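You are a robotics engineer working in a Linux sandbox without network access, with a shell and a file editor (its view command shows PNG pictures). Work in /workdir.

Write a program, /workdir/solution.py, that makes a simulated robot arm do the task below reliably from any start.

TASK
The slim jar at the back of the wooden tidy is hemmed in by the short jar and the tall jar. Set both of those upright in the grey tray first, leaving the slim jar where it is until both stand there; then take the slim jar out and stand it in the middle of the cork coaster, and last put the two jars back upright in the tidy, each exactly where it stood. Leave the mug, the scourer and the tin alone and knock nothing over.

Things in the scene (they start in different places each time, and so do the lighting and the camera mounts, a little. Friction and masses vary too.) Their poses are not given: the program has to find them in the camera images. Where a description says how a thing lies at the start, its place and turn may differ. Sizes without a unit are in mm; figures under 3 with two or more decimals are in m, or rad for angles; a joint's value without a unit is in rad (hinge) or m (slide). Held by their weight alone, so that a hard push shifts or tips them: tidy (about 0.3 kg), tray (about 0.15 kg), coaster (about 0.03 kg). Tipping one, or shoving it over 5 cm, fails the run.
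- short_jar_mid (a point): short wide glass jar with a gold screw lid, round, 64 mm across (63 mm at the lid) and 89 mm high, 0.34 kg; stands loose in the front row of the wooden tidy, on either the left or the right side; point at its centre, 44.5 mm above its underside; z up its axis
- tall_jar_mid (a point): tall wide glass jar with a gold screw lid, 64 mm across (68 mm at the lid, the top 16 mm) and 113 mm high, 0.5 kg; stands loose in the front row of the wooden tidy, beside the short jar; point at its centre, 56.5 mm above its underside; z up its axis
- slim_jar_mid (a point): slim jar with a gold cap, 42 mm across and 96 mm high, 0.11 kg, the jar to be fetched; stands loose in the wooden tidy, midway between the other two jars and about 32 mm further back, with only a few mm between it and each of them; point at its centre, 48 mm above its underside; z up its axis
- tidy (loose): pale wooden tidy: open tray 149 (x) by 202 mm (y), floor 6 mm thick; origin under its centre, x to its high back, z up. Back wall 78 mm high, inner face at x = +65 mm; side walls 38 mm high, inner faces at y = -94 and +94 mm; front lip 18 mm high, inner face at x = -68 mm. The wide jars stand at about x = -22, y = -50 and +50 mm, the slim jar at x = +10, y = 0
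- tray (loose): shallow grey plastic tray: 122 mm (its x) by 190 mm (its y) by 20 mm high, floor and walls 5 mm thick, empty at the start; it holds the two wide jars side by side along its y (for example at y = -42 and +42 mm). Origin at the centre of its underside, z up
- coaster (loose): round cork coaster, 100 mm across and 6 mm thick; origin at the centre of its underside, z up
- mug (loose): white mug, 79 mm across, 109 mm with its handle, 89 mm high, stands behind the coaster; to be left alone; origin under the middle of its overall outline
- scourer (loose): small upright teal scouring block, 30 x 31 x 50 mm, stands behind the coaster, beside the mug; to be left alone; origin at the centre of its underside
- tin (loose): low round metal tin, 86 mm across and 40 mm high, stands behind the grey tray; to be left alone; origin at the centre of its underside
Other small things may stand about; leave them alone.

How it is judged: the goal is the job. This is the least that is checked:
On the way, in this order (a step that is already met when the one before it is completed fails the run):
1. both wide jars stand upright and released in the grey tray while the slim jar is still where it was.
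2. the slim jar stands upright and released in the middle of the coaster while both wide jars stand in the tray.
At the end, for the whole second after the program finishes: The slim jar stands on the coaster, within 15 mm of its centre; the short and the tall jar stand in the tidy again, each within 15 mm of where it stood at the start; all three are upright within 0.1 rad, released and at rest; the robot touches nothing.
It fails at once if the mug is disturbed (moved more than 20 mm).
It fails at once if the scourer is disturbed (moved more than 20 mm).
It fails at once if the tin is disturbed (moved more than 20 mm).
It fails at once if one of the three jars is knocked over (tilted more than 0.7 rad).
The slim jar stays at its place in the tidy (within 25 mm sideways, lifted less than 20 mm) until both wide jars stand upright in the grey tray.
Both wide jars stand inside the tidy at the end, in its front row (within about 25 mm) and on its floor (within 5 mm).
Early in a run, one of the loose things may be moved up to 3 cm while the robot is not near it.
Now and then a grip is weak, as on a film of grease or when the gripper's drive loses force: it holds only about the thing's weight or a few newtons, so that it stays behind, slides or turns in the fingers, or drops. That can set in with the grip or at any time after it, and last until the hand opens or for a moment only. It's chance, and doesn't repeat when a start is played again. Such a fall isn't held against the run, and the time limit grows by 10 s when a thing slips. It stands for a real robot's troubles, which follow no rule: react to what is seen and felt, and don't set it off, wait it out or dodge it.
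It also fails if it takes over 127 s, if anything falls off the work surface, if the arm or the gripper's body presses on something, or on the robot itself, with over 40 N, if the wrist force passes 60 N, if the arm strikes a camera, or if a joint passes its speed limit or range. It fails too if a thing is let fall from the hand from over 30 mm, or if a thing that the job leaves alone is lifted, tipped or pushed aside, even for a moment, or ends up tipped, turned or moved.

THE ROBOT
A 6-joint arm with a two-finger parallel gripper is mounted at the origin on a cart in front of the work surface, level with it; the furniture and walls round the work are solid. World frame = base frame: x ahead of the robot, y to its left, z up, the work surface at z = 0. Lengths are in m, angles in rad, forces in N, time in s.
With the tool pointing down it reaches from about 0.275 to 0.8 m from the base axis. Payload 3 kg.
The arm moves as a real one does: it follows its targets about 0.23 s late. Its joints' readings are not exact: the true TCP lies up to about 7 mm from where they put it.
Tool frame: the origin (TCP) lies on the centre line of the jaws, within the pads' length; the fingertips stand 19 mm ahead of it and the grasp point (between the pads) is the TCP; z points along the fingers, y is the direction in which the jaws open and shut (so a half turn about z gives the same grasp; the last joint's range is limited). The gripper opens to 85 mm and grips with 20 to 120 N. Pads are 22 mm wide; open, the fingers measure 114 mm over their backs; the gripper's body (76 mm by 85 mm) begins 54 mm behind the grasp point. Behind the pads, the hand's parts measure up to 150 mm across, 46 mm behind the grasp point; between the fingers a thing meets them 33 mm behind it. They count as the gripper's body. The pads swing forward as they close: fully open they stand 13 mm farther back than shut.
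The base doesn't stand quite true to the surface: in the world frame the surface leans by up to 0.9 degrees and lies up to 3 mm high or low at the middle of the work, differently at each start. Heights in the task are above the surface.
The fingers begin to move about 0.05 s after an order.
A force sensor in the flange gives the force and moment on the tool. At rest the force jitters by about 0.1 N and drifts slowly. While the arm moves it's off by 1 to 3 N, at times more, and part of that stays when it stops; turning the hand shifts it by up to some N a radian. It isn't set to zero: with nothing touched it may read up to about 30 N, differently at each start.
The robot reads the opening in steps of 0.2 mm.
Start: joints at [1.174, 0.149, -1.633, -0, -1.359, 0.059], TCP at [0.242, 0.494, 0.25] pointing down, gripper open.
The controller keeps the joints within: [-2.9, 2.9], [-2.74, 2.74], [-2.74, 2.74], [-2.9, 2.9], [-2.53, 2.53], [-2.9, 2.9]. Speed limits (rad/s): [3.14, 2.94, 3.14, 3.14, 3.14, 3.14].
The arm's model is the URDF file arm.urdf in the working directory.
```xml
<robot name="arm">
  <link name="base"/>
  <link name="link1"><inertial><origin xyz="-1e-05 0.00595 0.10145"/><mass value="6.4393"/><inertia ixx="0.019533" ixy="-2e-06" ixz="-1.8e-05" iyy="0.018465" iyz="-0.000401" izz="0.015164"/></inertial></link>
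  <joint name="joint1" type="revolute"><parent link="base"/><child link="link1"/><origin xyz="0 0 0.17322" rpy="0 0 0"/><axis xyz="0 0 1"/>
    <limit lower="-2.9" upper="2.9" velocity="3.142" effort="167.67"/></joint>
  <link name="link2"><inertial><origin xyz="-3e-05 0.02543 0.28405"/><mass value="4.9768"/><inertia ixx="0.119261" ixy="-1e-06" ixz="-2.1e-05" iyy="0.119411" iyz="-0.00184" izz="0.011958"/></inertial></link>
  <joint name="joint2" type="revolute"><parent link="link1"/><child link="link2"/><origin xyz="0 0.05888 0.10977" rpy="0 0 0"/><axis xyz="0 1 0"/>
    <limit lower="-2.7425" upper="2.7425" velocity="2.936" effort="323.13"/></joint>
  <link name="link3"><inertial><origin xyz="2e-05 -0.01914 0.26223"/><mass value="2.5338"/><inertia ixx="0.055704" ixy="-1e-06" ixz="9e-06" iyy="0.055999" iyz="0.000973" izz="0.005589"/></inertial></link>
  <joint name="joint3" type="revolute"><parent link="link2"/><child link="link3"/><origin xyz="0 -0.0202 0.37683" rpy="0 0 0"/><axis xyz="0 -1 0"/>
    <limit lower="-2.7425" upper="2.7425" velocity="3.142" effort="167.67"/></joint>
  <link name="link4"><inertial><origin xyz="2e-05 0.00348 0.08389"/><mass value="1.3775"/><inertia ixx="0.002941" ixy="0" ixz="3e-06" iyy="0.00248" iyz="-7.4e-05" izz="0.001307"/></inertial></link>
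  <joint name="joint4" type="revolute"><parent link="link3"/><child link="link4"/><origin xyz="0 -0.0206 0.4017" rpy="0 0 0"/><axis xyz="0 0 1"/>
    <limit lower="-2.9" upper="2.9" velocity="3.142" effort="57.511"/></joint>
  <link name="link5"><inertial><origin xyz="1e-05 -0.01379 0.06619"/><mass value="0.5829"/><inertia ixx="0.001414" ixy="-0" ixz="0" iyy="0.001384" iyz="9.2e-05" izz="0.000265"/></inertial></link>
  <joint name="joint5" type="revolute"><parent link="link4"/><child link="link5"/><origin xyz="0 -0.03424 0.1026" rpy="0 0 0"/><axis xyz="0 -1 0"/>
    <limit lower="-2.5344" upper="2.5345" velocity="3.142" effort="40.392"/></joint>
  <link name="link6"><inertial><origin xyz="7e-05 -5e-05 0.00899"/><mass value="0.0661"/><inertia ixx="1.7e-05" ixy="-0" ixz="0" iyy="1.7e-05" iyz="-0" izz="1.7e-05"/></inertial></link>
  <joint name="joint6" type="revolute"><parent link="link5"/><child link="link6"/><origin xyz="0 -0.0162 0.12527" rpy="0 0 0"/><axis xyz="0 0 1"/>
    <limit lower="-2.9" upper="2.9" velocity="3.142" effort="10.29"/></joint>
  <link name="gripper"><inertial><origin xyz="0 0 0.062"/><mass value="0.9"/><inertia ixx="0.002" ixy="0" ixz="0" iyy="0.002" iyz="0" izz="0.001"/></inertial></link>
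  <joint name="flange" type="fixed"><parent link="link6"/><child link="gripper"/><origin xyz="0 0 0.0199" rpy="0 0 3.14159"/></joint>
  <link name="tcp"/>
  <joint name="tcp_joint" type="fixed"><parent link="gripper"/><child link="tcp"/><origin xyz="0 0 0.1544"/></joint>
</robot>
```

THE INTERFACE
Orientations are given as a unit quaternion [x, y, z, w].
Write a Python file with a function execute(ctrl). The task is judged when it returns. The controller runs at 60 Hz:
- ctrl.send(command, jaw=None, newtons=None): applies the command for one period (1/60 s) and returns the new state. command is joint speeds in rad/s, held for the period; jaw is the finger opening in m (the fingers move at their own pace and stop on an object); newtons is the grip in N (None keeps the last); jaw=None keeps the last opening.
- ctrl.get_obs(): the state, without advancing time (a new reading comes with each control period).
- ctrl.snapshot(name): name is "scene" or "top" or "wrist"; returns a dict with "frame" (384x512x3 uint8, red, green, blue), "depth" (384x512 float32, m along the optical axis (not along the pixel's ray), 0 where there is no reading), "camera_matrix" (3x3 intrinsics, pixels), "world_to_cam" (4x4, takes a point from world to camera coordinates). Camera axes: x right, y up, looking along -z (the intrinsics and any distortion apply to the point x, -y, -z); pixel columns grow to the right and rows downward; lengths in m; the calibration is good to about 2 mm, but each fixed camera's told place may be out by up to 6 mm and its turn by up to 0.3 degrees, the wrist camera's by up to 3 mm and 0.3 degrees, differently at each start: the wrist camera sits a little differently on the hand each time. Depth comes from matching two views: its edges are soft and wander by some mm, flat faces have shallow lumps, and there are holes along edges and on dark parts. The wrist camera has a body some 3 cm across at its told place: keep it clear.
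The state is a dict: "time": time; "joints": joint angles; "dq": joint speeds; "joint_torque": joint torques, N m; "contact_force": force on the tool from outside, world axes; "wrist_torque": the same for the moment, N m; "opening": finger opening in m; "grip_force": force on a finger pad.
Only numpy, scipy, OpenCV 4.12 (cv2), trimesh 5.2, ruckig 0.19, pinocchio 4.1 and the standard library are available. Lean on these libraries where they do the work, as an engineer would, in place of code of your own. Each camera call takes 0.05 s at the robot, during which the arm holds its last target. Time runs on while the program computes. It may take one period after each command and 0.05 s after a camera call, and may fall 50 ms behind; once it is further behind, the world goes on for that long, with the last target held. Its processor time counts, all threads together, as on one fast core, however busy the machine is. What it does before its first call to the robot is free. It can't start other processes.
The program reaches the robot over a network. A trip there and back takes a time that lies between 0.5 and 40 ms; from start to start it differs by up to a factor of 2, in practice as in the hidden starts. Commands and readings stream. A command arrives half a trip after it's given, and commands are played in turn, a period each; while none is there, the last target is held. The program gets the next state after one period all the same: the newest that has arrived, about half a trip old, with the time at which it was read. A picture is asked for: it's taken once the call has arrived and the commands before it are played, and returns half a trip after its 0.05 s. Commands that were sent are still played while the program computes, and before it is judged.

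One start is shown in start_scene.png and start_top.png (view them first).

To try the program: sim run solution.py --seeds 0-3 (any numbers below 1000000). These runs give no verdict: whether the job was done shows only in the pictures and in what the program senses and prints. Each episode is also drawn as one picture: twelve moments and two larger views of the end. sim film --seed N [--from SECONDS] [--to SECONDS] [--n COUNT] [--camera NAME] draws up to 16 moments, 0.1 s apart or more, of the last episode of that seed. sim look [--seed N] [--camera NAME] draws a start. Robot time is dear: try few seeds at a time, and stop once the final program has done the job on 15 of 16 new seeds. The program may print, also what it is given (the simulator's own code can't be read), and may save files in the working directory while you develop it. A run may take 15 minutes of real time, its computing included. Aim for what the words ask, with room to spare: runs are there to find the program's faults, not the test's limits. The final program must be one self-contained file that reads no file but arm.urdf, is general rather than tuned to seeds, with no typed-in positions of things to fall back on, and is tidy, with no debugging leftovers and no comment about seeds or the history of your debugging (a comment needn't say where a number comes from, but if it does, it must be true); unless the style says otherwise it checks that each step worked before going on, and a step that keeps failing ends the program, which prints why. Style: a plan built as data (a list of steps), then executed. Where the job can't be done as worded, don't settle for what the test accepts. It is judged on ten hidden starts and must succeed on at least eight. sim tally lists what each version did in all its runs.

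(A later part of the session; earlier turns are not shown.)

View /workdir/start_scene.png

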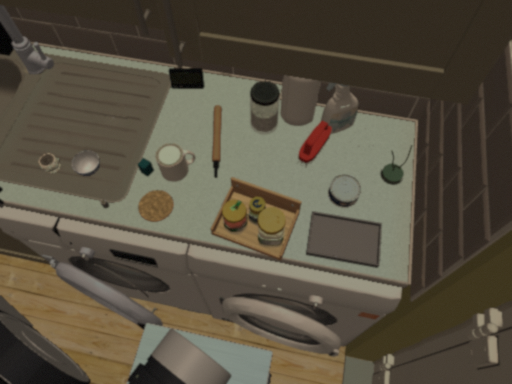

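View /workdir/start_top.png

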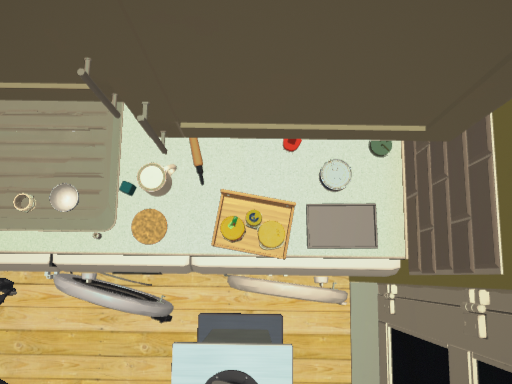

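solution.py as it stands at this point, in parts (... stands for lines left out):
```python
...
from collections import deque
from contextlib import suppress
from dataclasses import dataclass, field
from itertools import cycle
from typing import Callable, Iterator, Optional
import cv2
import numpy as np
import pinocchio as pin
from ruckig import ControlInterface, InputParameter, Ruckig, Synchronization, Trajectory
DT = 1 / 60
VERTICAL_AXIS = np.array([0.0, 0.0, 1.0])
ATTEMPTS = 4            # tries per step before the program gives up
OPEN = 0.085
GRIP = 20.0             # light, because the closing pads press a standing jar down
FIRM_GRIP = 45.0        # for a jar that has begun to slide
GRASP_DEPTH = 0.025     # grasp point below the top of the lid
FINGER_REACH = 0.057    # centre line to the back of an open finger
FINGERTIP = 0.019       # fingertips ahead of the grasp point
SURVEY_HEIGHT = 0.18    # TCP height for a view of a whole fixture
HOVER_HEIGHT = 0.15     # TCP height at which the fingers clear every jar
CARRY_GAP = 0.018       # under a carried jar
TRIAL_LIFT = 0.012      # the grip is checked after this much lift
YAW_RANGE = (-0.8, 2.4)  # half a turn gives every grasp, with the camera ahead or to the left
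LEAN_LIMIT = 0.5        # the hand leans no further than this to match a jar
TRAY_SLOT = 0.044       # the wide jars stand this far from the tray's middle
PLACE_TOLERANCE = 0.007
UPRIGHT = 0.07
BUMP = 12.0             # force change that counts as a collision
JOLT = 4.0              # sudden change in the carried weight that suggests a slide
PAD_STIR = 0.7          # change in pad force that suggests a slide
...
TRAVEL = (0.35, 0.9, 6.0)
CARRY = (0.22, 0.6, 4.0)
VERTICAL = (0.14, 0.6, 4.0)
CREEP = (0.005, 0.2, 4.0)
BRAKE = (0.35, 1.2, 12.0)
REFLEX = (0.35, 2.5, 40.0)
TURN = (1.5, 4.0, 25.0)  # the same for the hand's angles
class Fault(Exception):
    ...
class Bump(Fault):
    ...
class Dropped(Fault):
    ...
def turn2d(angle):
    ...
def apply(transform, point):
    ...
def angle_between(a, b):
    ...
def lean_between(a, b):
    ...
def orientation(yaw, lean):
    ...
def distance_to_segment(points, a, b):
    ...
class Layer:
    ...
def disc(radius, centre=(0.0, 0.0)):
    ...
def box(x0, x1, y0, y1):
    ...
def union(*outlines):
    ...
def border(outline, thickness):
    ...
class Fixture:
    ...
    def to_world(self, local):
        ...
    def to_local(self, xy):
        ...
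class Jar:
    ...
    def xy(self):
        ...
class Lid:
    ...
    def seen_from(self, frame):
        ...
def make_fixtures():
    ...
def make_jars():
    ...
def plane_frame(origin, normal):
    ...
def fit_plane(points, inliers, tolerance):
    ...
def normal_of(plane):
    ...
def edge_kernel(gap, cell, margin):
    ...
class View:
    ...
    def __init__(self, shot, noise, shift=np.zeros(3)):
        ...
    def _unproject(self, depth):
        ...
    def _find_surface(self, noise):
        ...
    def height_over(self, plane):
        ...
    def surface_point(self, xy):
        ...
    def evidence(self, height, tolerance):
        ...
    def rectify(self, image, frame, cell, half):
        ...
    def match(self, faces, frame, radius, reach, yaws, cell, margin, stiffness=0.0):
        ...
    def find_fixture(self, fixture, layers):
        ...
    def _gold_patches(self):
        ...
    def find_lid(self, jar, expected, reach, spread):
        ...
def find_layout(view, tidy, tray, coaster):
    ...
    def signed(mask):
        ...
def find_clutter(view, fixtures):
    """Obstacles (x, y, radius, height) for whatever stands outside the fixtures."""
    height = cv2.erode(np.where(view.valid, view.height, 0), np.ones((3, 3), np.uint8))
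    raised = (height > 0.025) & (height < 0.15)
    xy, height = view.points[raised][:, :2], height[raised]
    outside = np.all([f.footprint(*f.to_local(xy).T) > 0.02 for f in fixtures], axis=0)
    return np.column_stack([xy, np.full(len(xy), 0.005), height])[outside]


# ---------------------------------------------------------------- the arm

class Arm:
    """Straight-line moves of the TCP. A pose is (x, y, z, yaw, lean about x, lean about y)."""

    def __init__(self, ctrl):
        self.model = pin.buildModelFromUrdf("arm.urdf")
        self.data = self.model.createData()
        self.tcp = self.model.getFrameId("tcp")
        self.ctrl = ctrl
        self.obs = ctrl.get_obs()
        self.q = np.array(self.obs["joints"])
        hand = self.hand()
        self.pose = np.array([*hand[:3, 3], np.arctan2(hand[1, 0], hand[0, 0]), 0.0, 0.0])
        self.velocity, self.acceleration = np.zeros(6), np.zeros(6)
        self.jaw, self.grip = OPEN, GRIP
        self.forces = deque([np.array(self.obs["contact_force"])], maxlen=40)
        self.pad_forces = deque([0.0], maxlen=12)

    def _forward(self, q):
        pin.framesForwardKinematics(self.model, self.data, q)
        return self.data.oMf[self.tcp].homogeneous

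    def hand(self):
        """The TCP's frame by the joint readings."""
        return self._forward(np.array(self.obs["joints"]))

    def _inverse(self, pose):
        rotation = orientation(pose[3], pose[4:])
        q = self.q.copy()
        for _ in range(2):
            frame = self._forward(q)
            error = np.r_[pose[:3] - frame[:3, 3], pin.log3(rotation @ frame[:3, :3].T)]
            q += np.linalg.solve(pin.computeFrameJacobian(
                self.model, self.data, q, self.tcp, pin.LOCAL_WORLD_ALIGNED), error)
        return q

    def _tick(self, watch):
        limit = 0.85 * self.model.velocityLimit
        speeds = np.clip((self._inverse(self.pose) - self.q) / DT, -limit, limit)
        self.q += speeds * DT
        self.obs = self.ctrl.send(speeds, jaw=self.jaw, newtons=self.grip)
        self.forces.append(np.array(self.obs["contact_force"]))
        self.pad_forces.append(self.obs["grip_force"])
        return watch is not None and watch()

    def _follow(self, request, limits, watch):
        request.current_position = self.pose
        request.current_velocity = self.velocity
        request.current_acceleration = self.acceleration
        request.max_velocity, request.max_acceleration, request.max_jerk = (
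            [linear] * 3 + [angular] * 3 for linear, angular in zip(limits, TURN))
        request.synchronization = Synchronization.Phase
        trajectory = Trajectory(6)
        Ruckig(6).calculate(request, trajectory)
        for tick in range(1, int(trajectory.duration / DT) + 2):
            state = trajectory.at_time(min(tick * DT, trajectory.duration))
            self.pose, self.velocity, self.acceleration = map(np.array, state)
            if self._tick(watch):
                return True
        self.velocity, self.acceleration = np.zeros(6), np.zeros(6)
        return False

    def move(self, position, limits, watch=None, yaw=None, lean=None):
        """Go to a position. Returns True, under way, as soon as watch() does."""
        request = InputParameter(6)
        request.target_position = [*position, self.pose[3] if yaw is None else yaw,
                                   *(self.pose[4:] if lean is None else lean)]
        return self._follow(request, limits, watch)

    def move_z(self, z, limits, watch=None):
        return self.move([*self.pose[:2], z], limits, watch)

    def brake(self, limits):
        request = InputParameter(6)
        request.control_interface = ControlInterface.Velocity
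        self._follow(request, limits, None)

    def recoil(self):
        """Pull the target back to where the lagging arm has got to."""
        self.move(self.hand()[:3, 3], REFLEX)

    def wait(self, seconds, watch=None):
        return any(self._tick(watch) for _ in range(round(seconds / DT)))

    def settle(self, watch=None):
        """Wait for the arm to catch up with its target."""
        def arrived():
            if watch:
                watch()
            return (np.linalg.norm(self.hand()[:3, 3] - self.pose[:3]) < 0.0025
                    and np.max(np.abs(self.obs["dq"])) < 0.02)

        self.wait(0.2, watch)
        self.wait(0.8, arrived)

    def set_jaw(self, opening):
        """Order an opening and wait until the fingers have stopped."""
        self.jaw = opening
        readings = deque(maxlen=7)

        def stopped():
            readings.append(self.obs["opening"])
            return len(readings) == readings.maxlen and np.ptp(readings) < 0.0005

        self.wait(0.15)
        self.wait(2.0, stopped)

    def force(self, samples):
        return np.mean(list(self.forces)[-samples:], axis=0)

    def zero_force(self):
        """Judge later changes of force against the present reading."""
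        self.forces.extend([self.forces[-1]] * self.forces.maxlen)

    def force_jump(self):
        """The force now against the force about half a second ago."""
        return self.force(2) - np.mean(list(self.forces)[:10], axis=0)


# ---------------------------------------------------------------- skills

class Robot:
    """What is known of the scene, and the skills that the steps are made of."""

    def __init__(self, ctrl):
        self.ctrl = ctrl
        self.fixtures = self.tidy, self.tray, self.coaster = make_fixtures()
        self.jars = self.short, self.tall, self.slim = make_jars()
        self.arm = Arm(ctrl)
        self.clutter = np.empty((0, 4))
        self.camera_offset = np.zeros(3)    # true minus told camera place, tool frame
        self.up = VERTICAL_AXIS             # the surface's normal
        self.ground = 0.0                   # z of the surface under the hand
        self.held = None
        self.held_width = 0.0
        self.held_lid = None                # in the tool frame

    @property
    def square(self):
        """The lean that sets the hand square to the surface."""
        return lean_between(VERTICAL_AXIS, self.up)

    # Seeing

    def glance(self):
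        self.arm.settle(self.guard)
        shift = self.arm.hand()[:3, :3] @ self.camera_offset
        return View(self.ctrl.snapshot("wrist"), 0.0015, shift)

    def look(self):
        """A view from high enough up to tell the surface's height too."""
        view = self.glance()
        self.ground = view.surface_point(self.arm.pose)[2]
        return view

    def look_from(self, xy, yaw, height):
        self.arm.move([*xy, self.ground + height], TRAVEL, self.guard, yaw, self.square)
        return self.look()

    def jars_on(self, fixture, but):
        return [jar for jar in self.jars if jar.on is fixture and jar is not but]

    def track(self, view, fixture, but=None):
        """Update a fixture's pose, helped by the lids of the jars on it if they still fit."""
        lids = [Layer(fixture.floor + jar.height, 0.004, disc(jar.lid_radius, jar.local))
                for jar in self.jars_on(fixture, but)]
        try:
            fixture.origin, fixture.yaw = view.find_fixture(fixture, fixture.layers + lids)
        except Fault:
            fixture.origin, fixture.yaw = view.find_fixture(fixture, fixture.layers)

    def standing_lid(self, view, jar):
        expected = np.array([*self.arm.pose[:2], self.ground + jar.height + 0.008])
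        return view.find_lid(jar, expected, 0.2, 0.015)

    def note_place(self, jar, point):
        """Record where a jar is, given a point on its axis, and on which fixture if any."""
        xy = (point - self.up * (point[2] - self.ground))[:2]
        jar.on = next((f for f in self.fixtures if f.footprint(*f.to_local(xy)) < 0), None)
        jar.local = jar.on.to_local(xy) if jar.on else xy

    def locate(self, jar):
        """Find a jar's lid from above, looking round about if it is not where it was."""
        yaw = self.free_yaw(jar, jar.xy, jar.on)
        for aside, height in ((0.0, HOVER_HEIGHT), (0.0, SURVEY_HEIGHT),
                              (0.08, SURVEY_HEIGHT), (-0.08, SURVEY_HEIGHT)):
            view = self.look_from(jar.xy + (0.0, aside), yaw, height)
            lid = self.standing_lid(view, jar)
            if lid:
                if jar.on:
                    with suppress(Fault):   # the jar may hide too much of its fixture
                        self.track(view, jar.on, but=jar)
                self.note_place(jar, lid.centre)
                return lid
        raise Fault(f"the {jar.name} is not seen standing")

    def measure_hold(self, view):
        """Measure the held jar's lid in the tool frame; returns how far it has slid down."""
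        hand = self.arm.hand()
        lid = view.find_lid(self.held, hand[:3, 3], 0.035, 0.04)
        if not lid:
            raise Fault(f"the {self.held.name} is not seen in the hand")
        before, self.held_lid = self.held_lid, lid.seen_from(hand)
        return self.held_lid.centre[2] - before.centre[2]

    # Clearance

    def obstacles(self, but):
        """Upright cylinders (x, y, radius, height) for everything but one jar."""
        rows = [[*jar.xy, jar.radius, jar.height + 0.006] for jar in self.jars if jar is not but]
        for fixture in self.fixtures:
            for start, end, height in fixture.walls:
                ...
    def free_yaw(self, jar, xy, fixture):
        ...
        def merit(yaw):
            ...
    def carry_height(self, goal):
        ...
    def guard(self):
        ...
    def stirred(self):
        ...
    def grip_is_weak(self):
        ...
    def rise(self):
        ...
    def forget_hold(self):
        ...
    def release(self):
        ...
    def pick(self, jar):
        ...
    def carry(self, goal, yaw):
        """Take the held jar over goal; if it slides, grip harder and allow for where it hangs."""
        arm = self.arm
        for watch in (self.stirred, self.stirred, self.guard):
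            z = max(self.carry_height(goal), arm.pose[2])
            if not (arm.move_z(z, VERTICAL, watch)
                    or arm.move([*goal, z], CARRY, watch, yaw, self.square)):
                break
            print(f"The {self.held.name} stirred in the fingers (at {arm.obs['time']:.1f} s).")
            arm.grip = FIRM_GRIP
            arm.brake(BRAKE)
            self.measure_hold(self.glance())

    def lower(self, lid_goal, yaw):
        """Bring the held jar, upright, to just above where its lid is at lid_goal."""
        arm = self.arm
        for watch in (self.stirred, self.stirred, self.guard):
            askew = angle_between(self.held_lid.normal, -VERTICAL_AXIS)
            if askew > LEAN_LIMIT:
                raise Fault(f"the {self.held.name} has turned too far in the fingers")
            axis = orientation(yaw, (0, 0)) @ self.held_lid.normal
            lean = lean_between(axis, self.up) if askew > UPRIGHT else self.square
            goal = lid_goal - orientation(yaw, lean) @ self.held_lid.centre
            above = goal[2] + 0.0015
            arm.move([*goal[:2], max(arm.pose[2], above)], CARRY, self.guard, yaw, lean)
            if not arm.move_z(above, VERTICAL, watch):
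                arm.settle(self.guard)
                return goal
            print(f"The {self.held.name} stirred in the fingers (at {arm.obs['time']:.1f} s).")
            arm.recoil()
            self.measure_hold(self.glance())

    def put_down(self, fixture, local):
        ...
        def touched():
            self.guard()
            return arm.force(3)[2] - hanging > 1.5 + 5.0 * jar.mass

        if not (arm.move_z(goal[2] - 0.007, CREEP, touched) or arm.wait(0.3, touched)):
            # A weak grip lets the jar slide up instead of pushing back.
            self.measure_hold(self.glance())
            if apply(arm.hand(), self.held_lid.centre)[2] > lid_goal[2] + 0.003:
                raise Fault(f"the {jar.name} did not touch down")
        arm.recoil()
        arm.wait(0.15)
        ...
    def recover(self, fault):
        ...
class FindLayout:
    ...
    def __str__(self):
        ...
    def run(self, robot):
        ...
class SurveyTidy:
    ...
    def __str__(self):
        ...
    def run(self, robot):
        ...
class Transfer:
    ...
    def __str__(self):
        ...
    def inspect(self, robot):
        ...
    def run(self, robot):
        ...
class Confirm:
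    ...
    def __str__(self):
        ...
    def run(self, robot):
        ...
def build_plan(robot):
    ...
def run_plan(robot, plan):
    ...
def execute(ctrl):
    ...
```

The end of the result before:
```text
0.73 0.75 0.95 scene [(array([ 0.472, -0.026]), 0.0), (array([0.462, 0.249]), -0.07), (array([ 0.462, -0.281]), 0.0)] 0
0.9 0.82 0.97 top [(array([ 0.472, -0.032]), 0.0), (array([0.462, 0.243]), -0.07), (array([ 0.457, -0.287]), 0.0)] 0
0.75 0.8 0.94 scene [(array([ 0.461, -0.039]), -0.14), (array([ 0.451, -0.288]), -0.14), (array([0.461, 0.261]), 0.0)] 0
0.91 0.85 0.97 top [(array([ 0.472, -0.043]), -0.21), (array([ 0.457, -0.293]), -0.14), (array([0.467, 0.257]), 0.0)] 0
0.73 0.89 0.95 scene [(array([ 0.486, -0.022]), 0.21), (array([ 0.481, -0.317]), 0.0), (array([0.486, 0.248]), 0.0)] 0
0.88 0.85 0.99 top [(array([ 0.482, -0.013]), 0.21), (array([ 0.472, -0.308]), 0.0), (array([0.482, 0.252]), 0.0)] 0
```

```bash
cd /workdir; python3 - <<'E'
s=open('solution.py').read()
s=s.replace('''    def zero_force(self):
        """Judge later changes of force against the present reading."""
        self.forces.extend([self.forces[-1]] * self.forces.maxlen)
''','''    def zero_force(self):
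        """Judge later changes of force against the present readings."""
        for history in (self.forces, self.pad_forces):
            history.extend([history[-1]] * history.maxlen)
''')
s=s.replace('''            print(f"The {self.held.name} stirred in the fingers (at {arm.obs['time']:.1f} s).")
            arm.grip = FIRM_GRIP
            arm.brake(BRAKE)
            self.measure_hold(self.glance())
''','''            arm.grip = FIRM_GRIP
            arm.brake(BRAKE)
            self.review_hold()
''')
s=s.replace('''            print(f"The {self.held.name} stirred in the fingers (at {arm.obs['time']:.1f} s).")
            arm.recoil()
            self.measure_hold(self.glance())
''','''            arm.recoil()
            self.review_hold()
''')
s=s.replace('''    # Clearance
''','''    def review_hold(self):
        """See how the jar hangs after it was felt to move."""
        slid = self.measure_hold(self.glance())
        self.arm.zero_force()
        print(f"The {self.held.name} stirred in the fingers and slid {slid * 1000:.0f} mm "
              f"(at {self.arm.obs['time']:.1f} s).")

    # Clearance
''')
open('solution.py','w').write(s)
E
cat > dev/inject.py <<'E'


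_ex2 = execute
def execute(ctrl):
    st = dict(picks=0, mode=None, n=0, done=set(), robot=None)
    class C:
        def get_obs(s): return ctrl.get_obs()
        def snapshot(s, n): return ctrl.snapshot(n)
        def send(s, c, jaw=None, newtons=None):
            r = st['robot']; fake = {}
            if r and r.held:
                a = r.arm; bottom = a.hand()[2, 3] + GRASP_DEPTH - r.held.height - r.ground; k = st['picks']
                if k == 1:      # stays behind
                    jaw = r.held_width + 0.003; fake = dict(grip_force=22.0)
                if k == 2 and st.get('lower') and (bottom < 0.027 or st['n']):   # drop on the rim
                    st['n'] += 1; jaw = 0.085; fake = dict(opening=0.03)
                if k in (4, 6) and k not in st['done'] and bottom > 0.045:   # brief slide
                    st['n'] += 1; jaw = r.held_width + 0.004
                    if st['n'] >= 3: st['done'].add(k)
            o = dict(ctrl.send(c, jaw=jaw, newtons=newtons)); o.update(fake); return o
    pk, pd, lo, mh = Robot.pick, Robot.put_down, Robot.lower, Robot.measure_hold
    def pick(self, jar):
        st['robot'] = self; st['picks'] += 1; st['n'] = 0; st['lower'] = False; pk(self, jar)
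    def lower(self, g, yaw):
        st['lower'] = True
        if st['picks'] == 2: g = g + [0.036, 0, 0.016]
        return lo(self, g, yaw)
    def measure(self, v):
        d = mh(self, v); print('  hold', round(self.arm.obs['time'], 1), (self.held_lid.centre*1000).round(1), self.held_lid.normal.round(2), self.arm.pose[4:].round(2)); return d
    Robot.pick, Robot.lower, Robot.measure_hold = pick, lower, measure
    _ex2(C())
E
cat solution.py dev/inject.py dev/tail.py > dev/injected.py; sim run dev/injected.py --seeds 10-11
```

```text
seed 10: ran (99.82 s, 3.08 s of it while the program computed)
  peaks (forces smoothed over 0.04 s; joint_speed as a share of its limit): {'wrist_N': 26.33, 'joint_speed': 0.62}
  printed:
      hold 9.4 [  1.3  -1.1 -14.8] [-0.01 -0.01 -1.  ] [0.01 0.03]
    Trying to move the short jar to the tray: the short jar slid in the fingers (at 11.2 s).
      hold 15.1 [  0.    0.4 -24.3] [-0.02 -0.   -1.  ] [0.01 0.03]
      hold 17.6 [ -0.1  -0.1 -23.9] [-0.02 -0.   -1.  ] [0.01 0.03]
    Trying to move the short jar to the tray: the short jar left the fingers (at 19.9 s).
      hold 24.8 [ -0.5   0.8 -24.1] [-0.    0.01 -1.  ] [ 0.05 -0.3 ]
      hold 26.5 [ -0.3   1.2 -23.7] [-0.01  0.01 -1.  ] [0.01 0.03]
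    Placed: the short jar is 1.9 mm from its spot on the tray and leans 0.02 rad.
      hold 36.4 [  0.3   0.4 -23.7] [ 0.01 -0.   -1.  ] [0.01 0.03]
    Trying to move the tall jar to the tray: the tall jar left the fingers (at 37.4 s).
      hold 41.5 [  1.    0.1 -23.7] [ 0.01 -0.   -1.  ] [0.01 0.03]
      hold 44.7 [  0.9  -0.  -23.4] [ 0.01 -0.   -1.  ] [0.01 0.03]
    Placed: the tall jar is 1.0 mm from its spot on the tray and leans 0.00 rad.
    Confirmed: the short jar is 2.2 mm from its spot on the tray and leans 0.01 rad.
      hold 56.1 [  1.    0.2 -25.3] [ 0.    0.01 -1.  ] [0.01 0.03]
    Trying to move the slim jar to the coaster: the slim jar left the fingers (at 57.0 s).
      hold 61.7 [  0.9   0.2 -25.1] [ 0.    0.01 -1.  ] [0.01 0.03]
      hold 64.5 [  0.6  -0.2 -24.7] [ 0.    0.01 -1.  ] [0.01 0.03]
    Placed: the slim jar is 1.8 mm from its spot on the coaster and leans 0.00 rad.
      hold 74.4 [  0.7   0.5 -23.8] [ 0.01 -0.   -1.  ] [0.01 0.03]
      hold 76.9 [  0.5  -0.1 -23.5] [ 0. -0. -1.] [0.01 0.03]
    Placed: the tall jar is 0.4 mm from its spot on the tidy and leans 0.01 rad.
      hold 87.2 [  0.3  -0.2 -24.1] [-0.02 -0.01 -1.  ] [0.01 0.03]
      hold 89.9 [  0.5  -0.3 -23.8] [-0.02 -0.01 -1.  ] [0.01 0.03]
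    Placed: the short jar is 0.3 mm from its spot on the tidy and leans 0.01 rad.
    Confirmed: the tall jar is 0.6 mm from its spot on the tidy and leans 0.01 rad.
    Confirmed: the slim jar is 2.5 mm from its spot on the coaster and leans 0.00 rad.
    The job is done.
    /workdir/data/r_219806835.pkl
seed 11: ran (89.91 s, 2.81 s of it while the program computed)
  peaks (forces smoothed over 0.04 s; joint_speed as a share of its limit): {'wrist_N': 28.43, 'joint_speed': 0.47}
  printed:
      hold 9.4 [  0.2  -1.7 -14.3] [-0.   -0.01 -1.  ] [-0.01  0.  ]
    Trying to move the short jar to the tray: the short jar slid in the fingers (at 11.2 s).
      hold 14.9 [ -0.2   0.3 -24. ] [-0. -0. -1.] [-0.01  0.  ]
      hold 17.5 [  0.3   0.3 -23.6] [-0.01 -0.   -1.  ] [-0.01  0.  ]
    Trying to move the short jar to the tray: the short jar left the fingers (at 19.9 s).
      hold 24.6 [ -0.7   0.2 -23.3] [-0.01  0.   -1.  ] [-0.04 -0.3 ]
      hold 26.4 [ -0.9   0.2 -23. ] [-0.01  0.   -1.  ] [-0.01  0.  ]
    Placed: the short jar is 1.2 mm from its spot on the tray and leans 0.01 rad.
      hold 36.2 [  1.   -0.3 -23.5] [ 0.  0. -1.] [-0.01  0.  ]
      hold 37.6 [ 0.6 -0.7  8.5] [ 0.    0.01 -1.  ] [-0.01  0.  ]
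    The tall jar stirred in the fingers and slid 32 mm (at 37.6 s).
      hold 40.5 [ 1.  -0.3  8.7] [ 0.    0.01 -1.  ] [-0.01  0.  ]
    Placed: the tall jar is 1.1 mm from its spot on the tray and leans 0.01 rad.
    Confirmed: the short jar is 1.3 mm from its spot on the tray and leans 0.01 rad.
      hold 51.2 [  1.2  -0.5 -24.6] [ 0. -0. -1.] [-0.01  0.  ]
      hold 54.1 [  1.   -0.4 -24. ] [ 0. -0. -1.] [-0.01  0.  ]
    Placed: the slim jar is 0.8 mm from its spot on the coaster and leans 0.01 rad.
      hold 63.6 [ -0.1   0.4 -23.6] [ 0.01  0.   -1.  ] [-0.01  0.  ]
      hold 64.8 [-0.9 -0.4  6.4] [ 0.    0.01 -1.  ] [-0.01  0.  ]
    The tall jar stirred in the fingers and slid 30 mm (at 64.8 s).
      hold 67.4 [-1.  -0.6  6.6] [ 0.    0.01 -1.  ] [-0.01  0.  ]
    Placed: the tall jar is 4.2 mm from its spot on the tidy and leans 0.00 rad.
      hold 77.2 [  0.    0.3 -23.9] [ 0.   -0.01 -1.  ] [-0.01  0.  ]
      hold 80.0 [ -0.4   0.  -23.6] [ 0. -0. -1.] [-0.01  0.  ]
    Placed: the short jar is 1.4 mm from its spot on the tidy and leans 0.01 rad.
    Confirmed: the tall jar is 3.0 mm from its spot on the tidy and leans 0.00 rad.
    Confirmed: the slim jar is 1.1 mm from its spot on the coaster and leans 0.00 rad.
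    The job is done.
    /workdir/data/r_219789545.pkl
seed 10 drawn, picture: /workdir/pics/film_19_10.png
seed 11 drawn, picture: /workdir/pics/film_19_11.png
2 run
```

View /workdir/pics/film_19_11.png

```bash
cd /workdir; sed -n 1,520p solution.py; awk 'length>100' solution.py; python3 -m pyflakes solution.py
```

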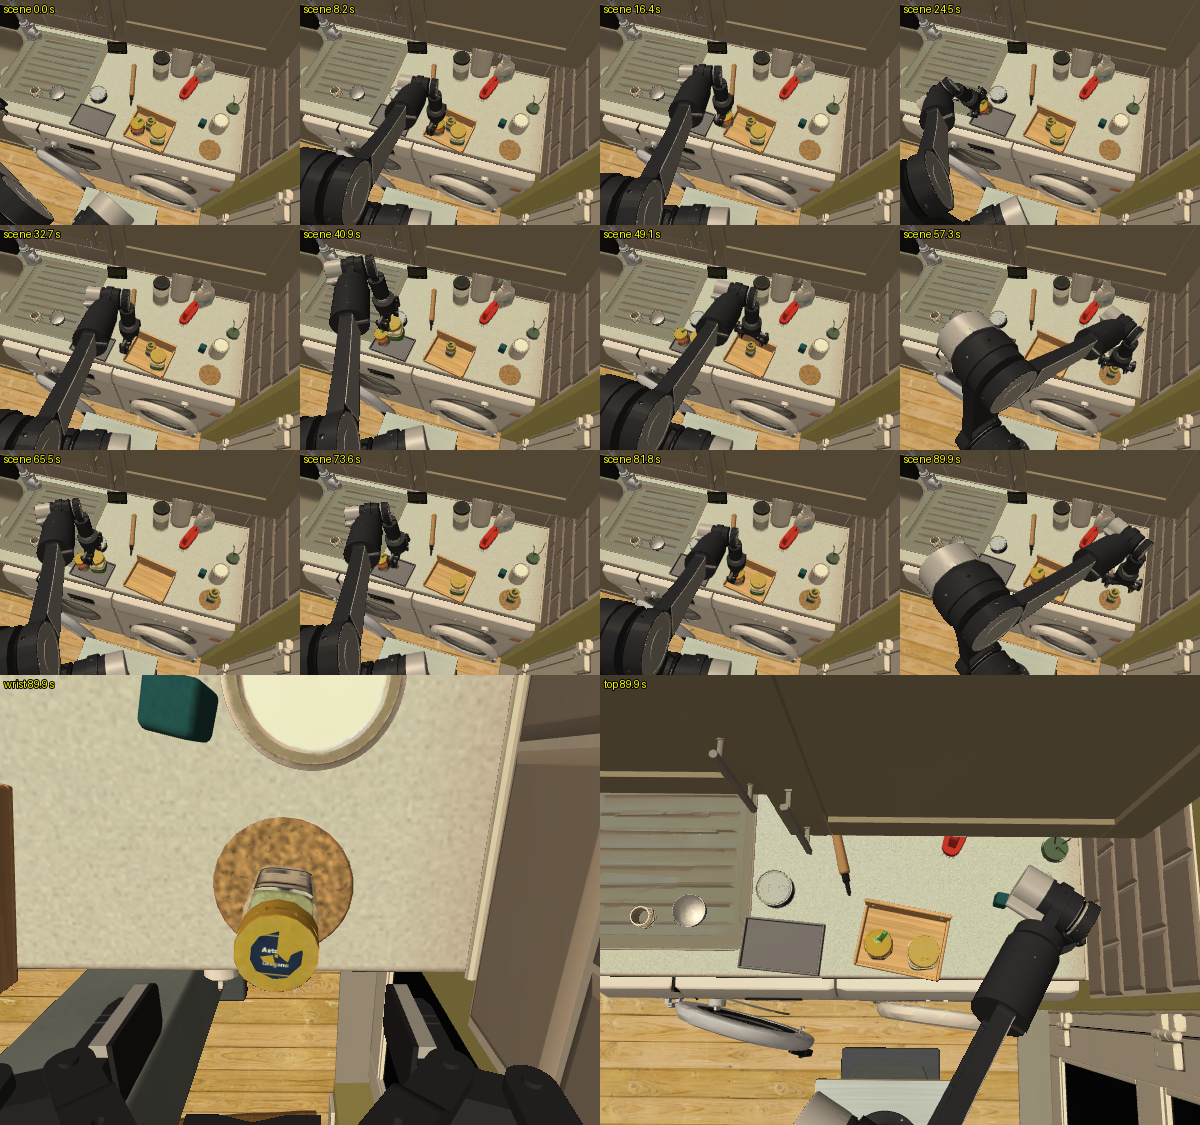

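```text
"""Fetch the slim jar from behind two wide jars, then put the wide jars back.

A fixed camera gives a rough layout. Everything the hand acts on is then
measured with the wrist camera, which shares the arm's own position error.
The job is a list of steps (build_plan) that run_plan executes and checks.
Lengths are in m, angles in rad, forces in N.
"""
from collections import deque
from contextlib import suppress
from dataclasses import dataclass, field
from itertools import cycle
from typing import Callable, Iterator, Optional

import cv2
import numpy as np
import pinocchio as pin
from ruckig import ControlInterface, InputParameter, Ruckig, Synchronization, Trajectory

DT = 1 / 60
VERTICAL_AXIS = np.array([0.0, 0.0, 1.0])
ATTEMPTS = 4            # tries per step before the program gives up

OPEN = 0.085
GRIP = 20.0             # light, because the closing pads press a standing jar down
FIRM_GRIP = 45.0        # for a jar that has begun to slide
GRASP_DEPTH = 0.025     # grasp point below the top of the lid
FINGER_REACH = 0.057    # centre line to the back of an open finger
FINGERTIP = 0.019       # fingertips ahead of the grasp point

SURVEY_HEIGHT = 0.18    # TCP height for a view of a whole fixture
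HOVER_HEIGHT = 0.15     # TCP height at which the fingers clear every jar
CARRY_GAP = 0.018       # under a carried jar
TRIAL_LIFT = 0.012      # the grip is checked after this much lift
YAW_RANGE = (-0.8, 2.4)  # half a turn gives every grasp, with the camera ahead or to the left
LEAN_LIMIT = 0.5        # the hand leans no further than this to match a jar
TRAY_SLOT = 0.044       # the wide jars stand this far from the tray's middle

PLACE_TOLERANCE = 0.007
UPRIGHT = 0.07
BUMP = 12.0             # force change that counts as a collision
JOLT = 4.0              # sudden change in the carried weight that suggests a slide
PAD_STIR = 0.7          # change in pad force that suggests a slide

# Speed, acceleration and jerk of the TCP.
TRAVEL = (0.35, 0.9, 6.0)
CARRY = (0.22, 0.6, 4.0)
VERTICAL = (0.14, 0.6, 4.0)
CREEP = (0.005, 0.2, 4.0)
BRAKE = (0.35, 1.2, 12.0)
REFLEX = (0.35, 2.5, 40.0)
TURN = (1.5, 4.0, 25.0)  # the same for the hand's angles


class Fault(Exception):
    """A step went wrong in a way that another attempt may mend."""


class Bump(Fault):
    """The hand felt an unexpected force."""


class Dropped(Fault):
    """The jar has left the fingers."""


def turn2d(angle):
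    c, s = np.cos(angle), np.sin(angle)
    return np.array([[c, -s], [s, c]])


def apply(transform, point):
    return transform[:3, :3] @ point + transform[:3, 3]


def angle_between(a, b):
    return float(np.arccos(np.clip(a @ b, -1, 1)))


def lean_between(a, b):
    """The x and y parts of the rotation vector that turns direction a onto b."""
    axis = np.cross(a, b)
    return axis[:2] * angle_between(a, b) / max(np.linalg.norm(axis), 1e-9)


def orientation(yaw, lean):
    """The tool's rotation: pointing down, turned by yaw, then leaned about x and y."""
    return pin.exp3(np.array([*lean, 0.0])) @ pin.rpy.rpyToMatrix(np.pi, 0.0, yaw)


def distance_to_segment(points, a, b):
    along = np.clip((points - a) @ (b - a) / max((b - a) @ (b - a), 1e-9), 0, 1)
    return np.linalg.norm(points - a - along[:, None] * (b - a), axis=1)


# ---------------------------------------------------------------- shapes

@dataclass
class Layer:
    """A level face of a thing: its height and its signed-distance outline."""
    height: float
    tolerance: float
    outline: Callable


def disc(radius, centre=(0.0, 0.0)):
    return lambda x, y: np.hypot(x - centre[0], y - centre[1]) - radius


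def box(x0, x1, y0, y1):
    return lambda x, y: np.maximum(np.maximum(x0 - x, x - x1), np.maximum(y0 - y, y - y1))


def union(*outlines):
    return lambda x, y: np.minimum.reduce([outline(x, y) for outline in outlines])


def border(outline, thickness):
    return lambda x, y: np.abs(outline(x, y) + thickness / 2) - thickness / 2


@dataclass(eq=False)
class Fixture:
    """A thing that jars stand on. Its walls are (start, end, height) in its own frame."""
    name: str
    floor: float
    radius: float
    footprint: Callable
    layers: list
    walls: list = field(default_factory=list)
    is_round: bool = False
    origin: Optional[np.ndarray] = None
    yaw: float = 0.0

    def to_world(self, local):
        return self.origin[:2] + np.asarray(local) @ turn2d(self.yaw).T

    def to_local(self, xy):
        return (np.asarray(xy) - self.origin[:2]) @ turn2d(self.yaw)


@dataclass(eq=False)
class Jar:
    """A jar; `local` is its place on the fixture `on`, or in the world if that is None."""
    name: str
    height: float
    lid_radius: float
    radius: float
    mass: float
    on: Optional[Fixture] = None
    local: Optional[np.ndarray] = None

    @property
    def xy(self):
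        return self.on.to_world(self.local) if self.on else self.local


@dataclass
class Lid:
    centre: np.ndarray
    normal: np.ndarray

    def seen_from(self, frame):
        return Lid(apply(np.linalg.inv(frame), self.centre), frame[:3, :3].T @ self.normal)


def make_fixtures():
    tidy = Fixture(
        "tidy", 0.006, 0.126, box(-0.0745, 0.0745, -0.101, 0.101),
        [Layer(0.076, 0.008, box(0.065, 0.0745, -0.101, 0.101)),
         Layer(0.036, 0.006, union(box(-0.0745, 0.06, 0.094, 0.101),
                                   box(-0.0745, 0.06, -0.101, -0.094))),
         Layer(0.017, 0.005, box(-0.0745, -0.068, -0.09, 0.09))],
        [((0.07, -0.1), (0.07, 0.1), 0.078), ((-0.07, -0.098), (-0.07, 0.098), 0.018),
         ((-0.07, 0.098), (0.07, 0.098), 0.038), ((-0.07, -0.098), (0.07, -0.098), 0.038)])
    tray_outline = box(-0.061, 0.061, -0.095, 0.095)
    corners = [(-0.059, -0.093), (-0.059, 0.093), (0.059, 0.093), (0.059, -0.093)]
    tray = Fixture(
        "tray", 0.005, 0.113, tray_outline, [Layer(0.018, 0.007, border(tray_outline, 0.005))],
        [(corners[i - 1], corners[i], 0.02) for i in range(4)])
    coaster = Fixture("coaster", 0.006, 0.05, disc(0.05), [Layer(0.007, 0.004, disc(0.05))],
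                      is_round=True)
    return tidy, tray, coaster


def make_jars():
    return (Jar("short jar", 0.089, 0.0315, 0.032, 0.34),
            Jar("tall jar", 0.113, 0.034, 0.034, 0.5),
            Jar("slim jar", 0.096, 0.02, 0.021, 0.11))


# ---------------------------------------------------------------- vision

def plane_frame(origin, normal):
    """A frame at origin with z along normal and x nearest the world's x."""
    y = np.cross(normal, [1.0, 0.0, 0.0])
    y /= np.linalg.norm(y)
    frame = np.eye(4)
    frame[:3] = np.column_stack([np.cross(y, normal), y, normal, origin])
    return frame


def fit_plane(points, inliers, tolerance):
    """Refine the plane z = a x + b y + c on the points within tolerance of it."""
    design = np.column_stack([points[:, :2], np.ones(len(points))]).astype(float)
    for _ in range(3):
        plane = np.linalg.lstsq(design[inliers], points[inliers, 2], rcond=None)[0]
        inliers = np.abs(points[:, 2] - design @ plane) < tolerance
    return plane


def normal_of(plane):
    normal = np.array([-plane[0], -plane[1], 1.0])
    return normal / np.linalg.norm(normal)


def edge_kernel(gap, cell, margin):
    """Positive just inside an outline, negative just outside; a blank picture scores nought."""
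    kernel = np.clip(-gap / (2 * cell), -1, 1) * (np.abs(gap) < margin)
    inside, outside = np.maximum(kernel, 0), np.maximum(-kernel, 0)
    return np.float32(inside * (outside.sum() / inside.sum()) - outside)


class View:
    """One colour and depth picture, with heights above the work surface."""

    def __init__(self, shot, noise, shift=np.zeros(3)):
        self.rgb = shot["frame"].astype(np.float32)
        self.K = np.asarray(shot["camera_matrix"])
        to_world = np.linalg.inv(shot["world_to_cam"]) @ np.diag([1.0, -1.0, -1.0, 1.0])
        to_world[:3, 3] += shift
        self.to_camera = np.linalg.inv(to_world)
        depth = shot["depth"]
        depth = np.where(depth > 0, depth, cv2.medianBlur(depth, 5))
        self.valid = depth > 0
        self.points = cv2.transform(self._unproject(depth), to_world[:3])
        self.surface = self._find_surface(noise)
        self.up = normal_of(self.surface)
        self.height = self.height_over(self.surface)

    def _unproject(self, depth):
        rows, columns = np.indices(depth.shape, dtype=np.float32)
        fx, fy, cx, cy = np.float32([self.K[0, 0], self.K[1, 1], self.K[0, 2], self.K[1, 2]])
        return cv2.merge([(columns - cx) / fx * depth, (rows - cy) / fy * depth, depth])

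    def _find_surface(self, noise):
        """RANSAC for the large, nearly level plane with nothing just beneath it."""
        points = self.points[::5, ::5][self.valid[::5, ::5]].astype(float)
        points = points[np.abs(points[:, 2]) < 0.025]
        if len(points) < 200:
            raise Fault("the work surface is not in view")
        design = np.column_stack([points[:, :2], np.ones(len(points))])
        picks = np.random.default_rng(0).integers(len(points), size=(300, 3))
        planes = (np.linalg.pinv(design[picks]) @ points[picks, 2:])[..., 0]
        planes = planes[np.hypot(planes[:, 0], planes[:, 1]) < 0.05]
        if not len(planes):
            raise Fault("the work surface is not in view")
        gap = points[:, 2] - planes @ design.T
        on = np.abs(gap) < noise
        beneath = (gap < -2 * noise) & (gap > -6 * noise)
        return fit_plane(points, on[np.argmax(on.sum(1) - 2 * beneath.sum(1))], noise)

    def height_over(self, plane):
        a, b, c = np.float32(plane)
        return self.points[..., 2] - a * self.points[..., 0] - b * self.points[..., 1] - c

    def surface_point(self, xy):
        return np.array([xy[0], xy[1], self.surface @ [xy[0], xy[1], 1.0]])

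    def evidence(self, height, tolerance):
        """Per pixel: +1 on a face, -1 where the camera sees past it, 0 where it is hidden."""
        return np.float32(self.valid) * np.float32(
            np.where(height < -tolerance, -1, height <= tolerance))

    def rectify(self, image, frame, cell, half):
        """Resample an image on a square grid in the frame's xy plane (columns are x)."""
        grid = np.array([[cell, 0, -half * cell], [0, cell, -half * cell], [0, 0, 0], [0, 0, 1]])
        homography = self.K @ (self.to_camera @ frame @ grid)[:3]
        return cv2.warpPerspective(image, homography, (2 * half + 1,) * 2,
                                   flags=cv2.INTER_LINEAR | cv2.WARP_INVERSE_MAP)

    def match(self, faces, frame, radius, reach, yaws, cell, margin, stiffness=0.0):
        """Slide and turn a shape in the frame's plane to fit the picture best.

        faces is a list of (evidence image, height, outline). Only a band of
        width margin on each side of an outline counts. stiffness holds the
        shape back in directions that the picture says nothing about.
        Returns its position, its yaw, the share of its outline that is seen,
        and how well that share agrees (-1 to 1).
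        """
        half, span = int((radius + margin) / cell) + 1, int(reach / cell)
        x, y = np.meshgrid(*[np.arange(-half, half + 1, dtype=np.float32) * cell] * 2)
        dx, dy = np.meshgrid(*[np.arange(-span, span + 1) * cell] * 2)
        maps = [self.rectify(image, frame @ pin.SE3(np.eye(3), np.array([0, 0, z])).homogeneous,
                             cell, half + span) for image, z, _ in faces]
        best = None
        for yaw in yaws:
            c, s = np.float32([np.cos(yaw), np.sin(yaw)])
            gaps = [outline(c * x + s * y, c * y - s * x) for _, _, outline in faces]
            kernels = [edge_kernel(gap, cell, margin) for gap in gaps]
            total = sum(np.abs(kernel).sum() for kernel in kernels)
            score = sum(cv2.matchTemplate(m, kernel, cv2.TM_CCORR)
                        for m, kernel in zip(maps, kernels)) / total
            ranked = score - stiffness * np.hypot(dx, dy)
            peak = np.unravel_index(np.argmax(ranked), ranked.shape)
            if best is None or ranked[peak] > best[0]:
                best = ranked[peak], score[peak], peak, yaw, kernels, total
        _, score, (row, column), yaw, kernels, total = best
        seen = sum(np.abs(m[row:row + 2 * half + 1, column:column + 2 * half + 1] * kernel).sum()
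                   for m, kernel in zip(maps, kernels)) / total
        position = apply(frame, np.array([dx[row, column], dy[row, column], 0.0]))
        return position, yaw, seen, score / max(seen, 1e-6)

    def find_fixture(self, fixture, layers):
        """Origin and yaw of a fixture that is near where it was last seen."""
        faces = [(self.evidence(self.height - layer.height, layer.tolerance), layer.height,
                  layer.outline) for layer in layers]
        origin, yaw = fixture.origin, fixture.yaw
        for reach, cell, turns in ((0.066, 0.003, np.arange(-5, 6) * 0.04),
                                   (0.005, 0.001, np.arange(-4, 5) * 0.007)):
            frame = plane_frame(self.surface_point(origin), self.up)
            yaws = [yaw] if fixture.is_round else yaw + turns
            origin, yaw, seen, agreement = self.match(
                faces, frame, fixture.radius, reach, yaws, cell, 0.008, stiffness=0.6)
        if seen < 0.15 or agreement < 0.75:
            raise Fault(f"the {fixture.name} is not recognised")
        return origin, yaw

    def _gold_patches(self):
        """The points of each smooth, upward-facing, gold patch well above the surface."""
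        smooth = cv2.blur(self.points, (3, 3))
        normal = np.cross(cv2.Sobel(smooth, -1, 1, 0, ksize=5),
                          cv2.Sobel(smooth, -1, 0, 1, ksize=5))
        level = np.abs(normal[..., 2]) > 0.8 * np.linalg.norm(normal, axis=2)
        mask = np.uint8(level & self.valid & (self.height > 0.06))
        mask = cv2.morphologyEx(mask, cv2.MORPH_OPEN, np.ones((5, 5), np.uint8))
        red, green, blue = cv2.split(self.rgb)
        gold = (blue < 0.55 * green) & (green < 1.1 * red) & (green > 0.55 * red)
        count, labels, stats, _ = cv2.connectedComponentsWithStats(mask, connectivity=4)
        for label in range(1, count):
            if stats[label, cv2.CC_STAT_AREA] > 400 and gold[labels == label].mean() > 0.2:
                yield self.points[labels == label][::3]

    def find_lid(self, jar, expected, reach, spread):
        """A lid of the jar's size, within reach sideways and spread in height of expected."""
        best, best_score = None, 0.0
        for points in self._gold_patches():
            middle = points.mean(0).astype(float)
            miss = middle - expected
            if np.linalg.norm(miss[:2]) > reach or abs(miss[2]) > spread:
                continue
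            plane = fit_plane(points, np.ones(len(points), bool), 0.002)
            normal = normal_of(plane)
            middle[2] = plane @ [middle[0], middle[1], 1.0]
            face = self.evidence(self.height_over(plane), 0.003), 0.0, disc(jar.lid_radius)
            for slide, cell in ((0.02, 0.002), (0.003, 0.0005)):
                middle, _, seen, agreement = self.match(
                    [face], plane_frame(middle, normal), jar.lid_radius, slide, [0.0], cell, 0.008)
            if seen > 0.35 and agreement > 0.65 and seen * agreement > best_score:
                best, best_score = Lid(middle, normal), seen * agreement
        return best


def find_layout(view, tidy, tray, coaster):
    """Place the three fixtures roughly, from a fixed camera's view of the whole surface."""
    height = cv2.medianBlur(view.height, 3)
    ahead = view.points[..., 0] > 0.275
    flat = view.valid & ahead & (np.abs(height) < 0.025)
    colour = cv2.blur(view.rgb, (3, 3))
    colour /= np.percentile(colour[flat], 80, axis=0)   # the bare surface is its palest part
    warmth = (colour[..., 0] - colour[..., 2]) / (colour[..., 0] + colour[..., 2] + 1e-6)
    cork = flat & (warmth > 0.22)
    wood = view.valid & ahead & ((warmth > 0.22) | (height > 0.03) & (height < 0.14))
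    # Glare changes the tray's hue, so it is told by contrast, by its edges and by its height.
    tinted = flat & ~cork & (np.abs(colour - 1).max(2) > 0.12)
    grey = view.rgb.mean(2)
    contrast = cv2.morphologyEx(grey, cv2.MORPH_GRADIENT, np.ones((3, 3)))
    edges = contrast > 0.12 * cv2.blur(grey, (9, 9))
    weight = np.float32(flat)
    level = cv2.blur(height * weight, (61, 61)) / (cv2.blur(weight, (61, 61)) + 1e-6)
    step = np.clip((cv2.blur(height, (3, 3)) - level - 0.001) / 0.003, -1, 1) * weight

    def signed(mask):
        return np.float32(mask) * 2 - 1

    back_wall = tidy.layers[0]
    searches = (
        (tidy, [(signed(wood), 0.025, tidy.footprint),
                (view.evidence(height - 0.065, 0.02), back_wall.height, back_wall.outline)]),
        (tray, [(signed(tinted), 0.015, tray.footprint), (step, 0.015, tray.footprint),
                (signed(edges & flat), 0.015, border(tray.footprint, 0.01))]),
        (coaster, [(signed(cork), coaster.floor, coaster.footprint)]))
    for fixture, faces in searches:
        frame = plane_frame(view.surface_point(np.median(view.points[flat], axis=0)), view.up)
        yaws = [0.0] if fixture.is_round else np.arange(-10, 11) * 0.07
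        fixture.origin, fixture.yaw, _, agreement = view.match(
            faces, frame, fixture.radius, 0.6, yaws, 0.005, 0.02)
        if agreement < 0.55:
            raise Fault(f"the {fixture.name} is not found")


def find_clutter(view, fixtures):
    """Obstacles (x, y, radius, height) for whatever stands outside the fixtures."""
    height = cv2.erode(np.where(view.valid, view.height, 0), np.ones((3, 3), np.uint8))
    raised = (height > 0.025) & (height < 0.15)
    xy, height = view.points[raised][:, :2], height[raised]
    outside = np.all([f.footprint(*f.to_local(xy).T) > 0.02 for f in fixtures], axis=0)
    return np.column_stack([xy, np.full(len(xy), 0.005), height])[outside]


# ---------------------------------------------------------------- the arm

class Arm:
    """Straight-line moves of the TCP. A pose is (x, y, z, yaw, lean about x, lean about y)."""

    def __init__(self, ctrl):
        self.model = pin.buildModelFromUrdf("arm.urdf")
        self.data = self.model.createData()
        self.tcp = self.model.getFrameId("tcp")
        self.ctrl = ctrl
        self.obs = ctrl.get_obs()
        self.q = np.array(self.obs["joints"])
        hand = self.hand()
        self.pose = np.array([*hand[:3, 3], np.arctan2(hand[1, 0], hand[0, 0]), 0.0, 0.0])
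        self.velocity, self.acceleration = np.zeros(6), np.zeros(6)
        self.jaw, self.grip = OPEN, GRIP
        self.forces = deque([np.array(self.obs["contact_force"])], maxlen=40)
        self.pad_forces = deque([0.0], maxlen=12)

    def _forward(self, q):
        pin.framesForwardKinematics(self.model, self.data, q)
        return self.data.oMf[self.tcp].homogeneous

    def hand(self):
        """The TCP's frame by the joint readings."""
        return self._forward(np.array(self.obs["joints"]))

    def _inverse(self, pose):
        rotation = orientation(pose[3], pose[4:])
        q = self.q.copy()
        for _ in range(2):
            frame = self._forward(q)
            error = np.r_[pose[:3] - frame[:3, 3], pin.log3(rotation @ frame[:3, :3].T)]
            q += np.linalg.solve(pin.computeFrameJacobian(
                self.model, self.data, q, self.tcp, pin.LOCAL_WORLD_ALIGNED), error)
        return q

    def _tick(self, watch):
        limit = 0.85 * self.model.velocityLimit
        speeds = np.clip((self._inverse(self.pose) - self.q) / DT, -limit, limit)
        self.q += speeds * DT
        self.obs = self.ctrl.send(speeds, jaw=self.jaw, newtons=self.grip)
        self.forces.append(np.array(self.obs["contact_force"]))
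        self.pad_forces.append(self.obs["grip_force"])
        return watch is not None and watch()

    def _follow(self, request, limits, watch):
        request.current_position = self.pose
        request.current_velocity = self.velocity
        request.current_acceleration = self.acceleration
        request.max_velocity, request.max_acceleration, request.max_jerk = (
            [linear] * 3 + [angular] * 3 for linear, angular in zip(limits, TURN))
        request.synchronization = Synchronization.Phase
        trajectory = Trajectory(6)
        Ruckig(6).calculate(request, trajectory)
        for tick in range(1, int(trajectory.duration / DT) + 2):
            state = trajectory.at_time(min(tick * DT, trajectory.duration))
            self.pose, self.velocity, self.acceleration = map(np.array, state)
            if self._tick(watch):
                return True
        self.velocity, self.acceleration = np.zeros(6), np.zeros(6)
        return False

    def move(self, position, limits, watch=None, yaw=None, lean=None):
        """Go to a position. Returns True, under way, as soon as watch() does."""
        request = InputParameter(6)
        request.target_position = [*position, self.pose[3] if yaw is None else yaw,
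                                   *(self.pose[4:] if lean is None else lean)]
        return self._follow(request, limits, watch)

    def move_z(self, z, limits, watch=None):
        return self.move([*self.pose[:2], z], limits, watch)

    def brake(self, limits):
        request = InputParameter(6)
        request.control_interface = ControlInterface.Velocity
        self._follow(request, limits, None)

    def recoil(self):
        """Pull the target back to where the lagging arm has got to."""
        self.move(self.hand()[:3, 3], REFLEX)

    def wait(self, seconds, watch=None):
        return any(self._tick(watch) for _ in range(round(seconds / DT)))

    def settle(self, watch=None):
        """Wait for the arm to catch up with its target."""
        def arrived():
            if watch:
                watch()
            return (np.linalg.norm(self.hand()[:3, 3] - self.pose[:3]) < 0.0025
                    and np.max(np.abs(self.obs["dq"])) < 0.02)

        self.wait(0.2, watch)
        self.wait(0.8, arrived)

    def set_jaw(self, opening):
        """Order an opening and wait until the fingers have stopped."""
        self.jaw = opening
        readings = deque(maxlen=7)

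        def stopped():
            readings.append(self.obs["opening"])
            return len(readings) == readings.maxlen and np.ptp(readings) < 0.0005

        self.wait(0.15)
        self.wait(2.0, stopped)

    def force(self, samples):
        return np.mean(list(self.forces)[-samples:], axis=0)
```

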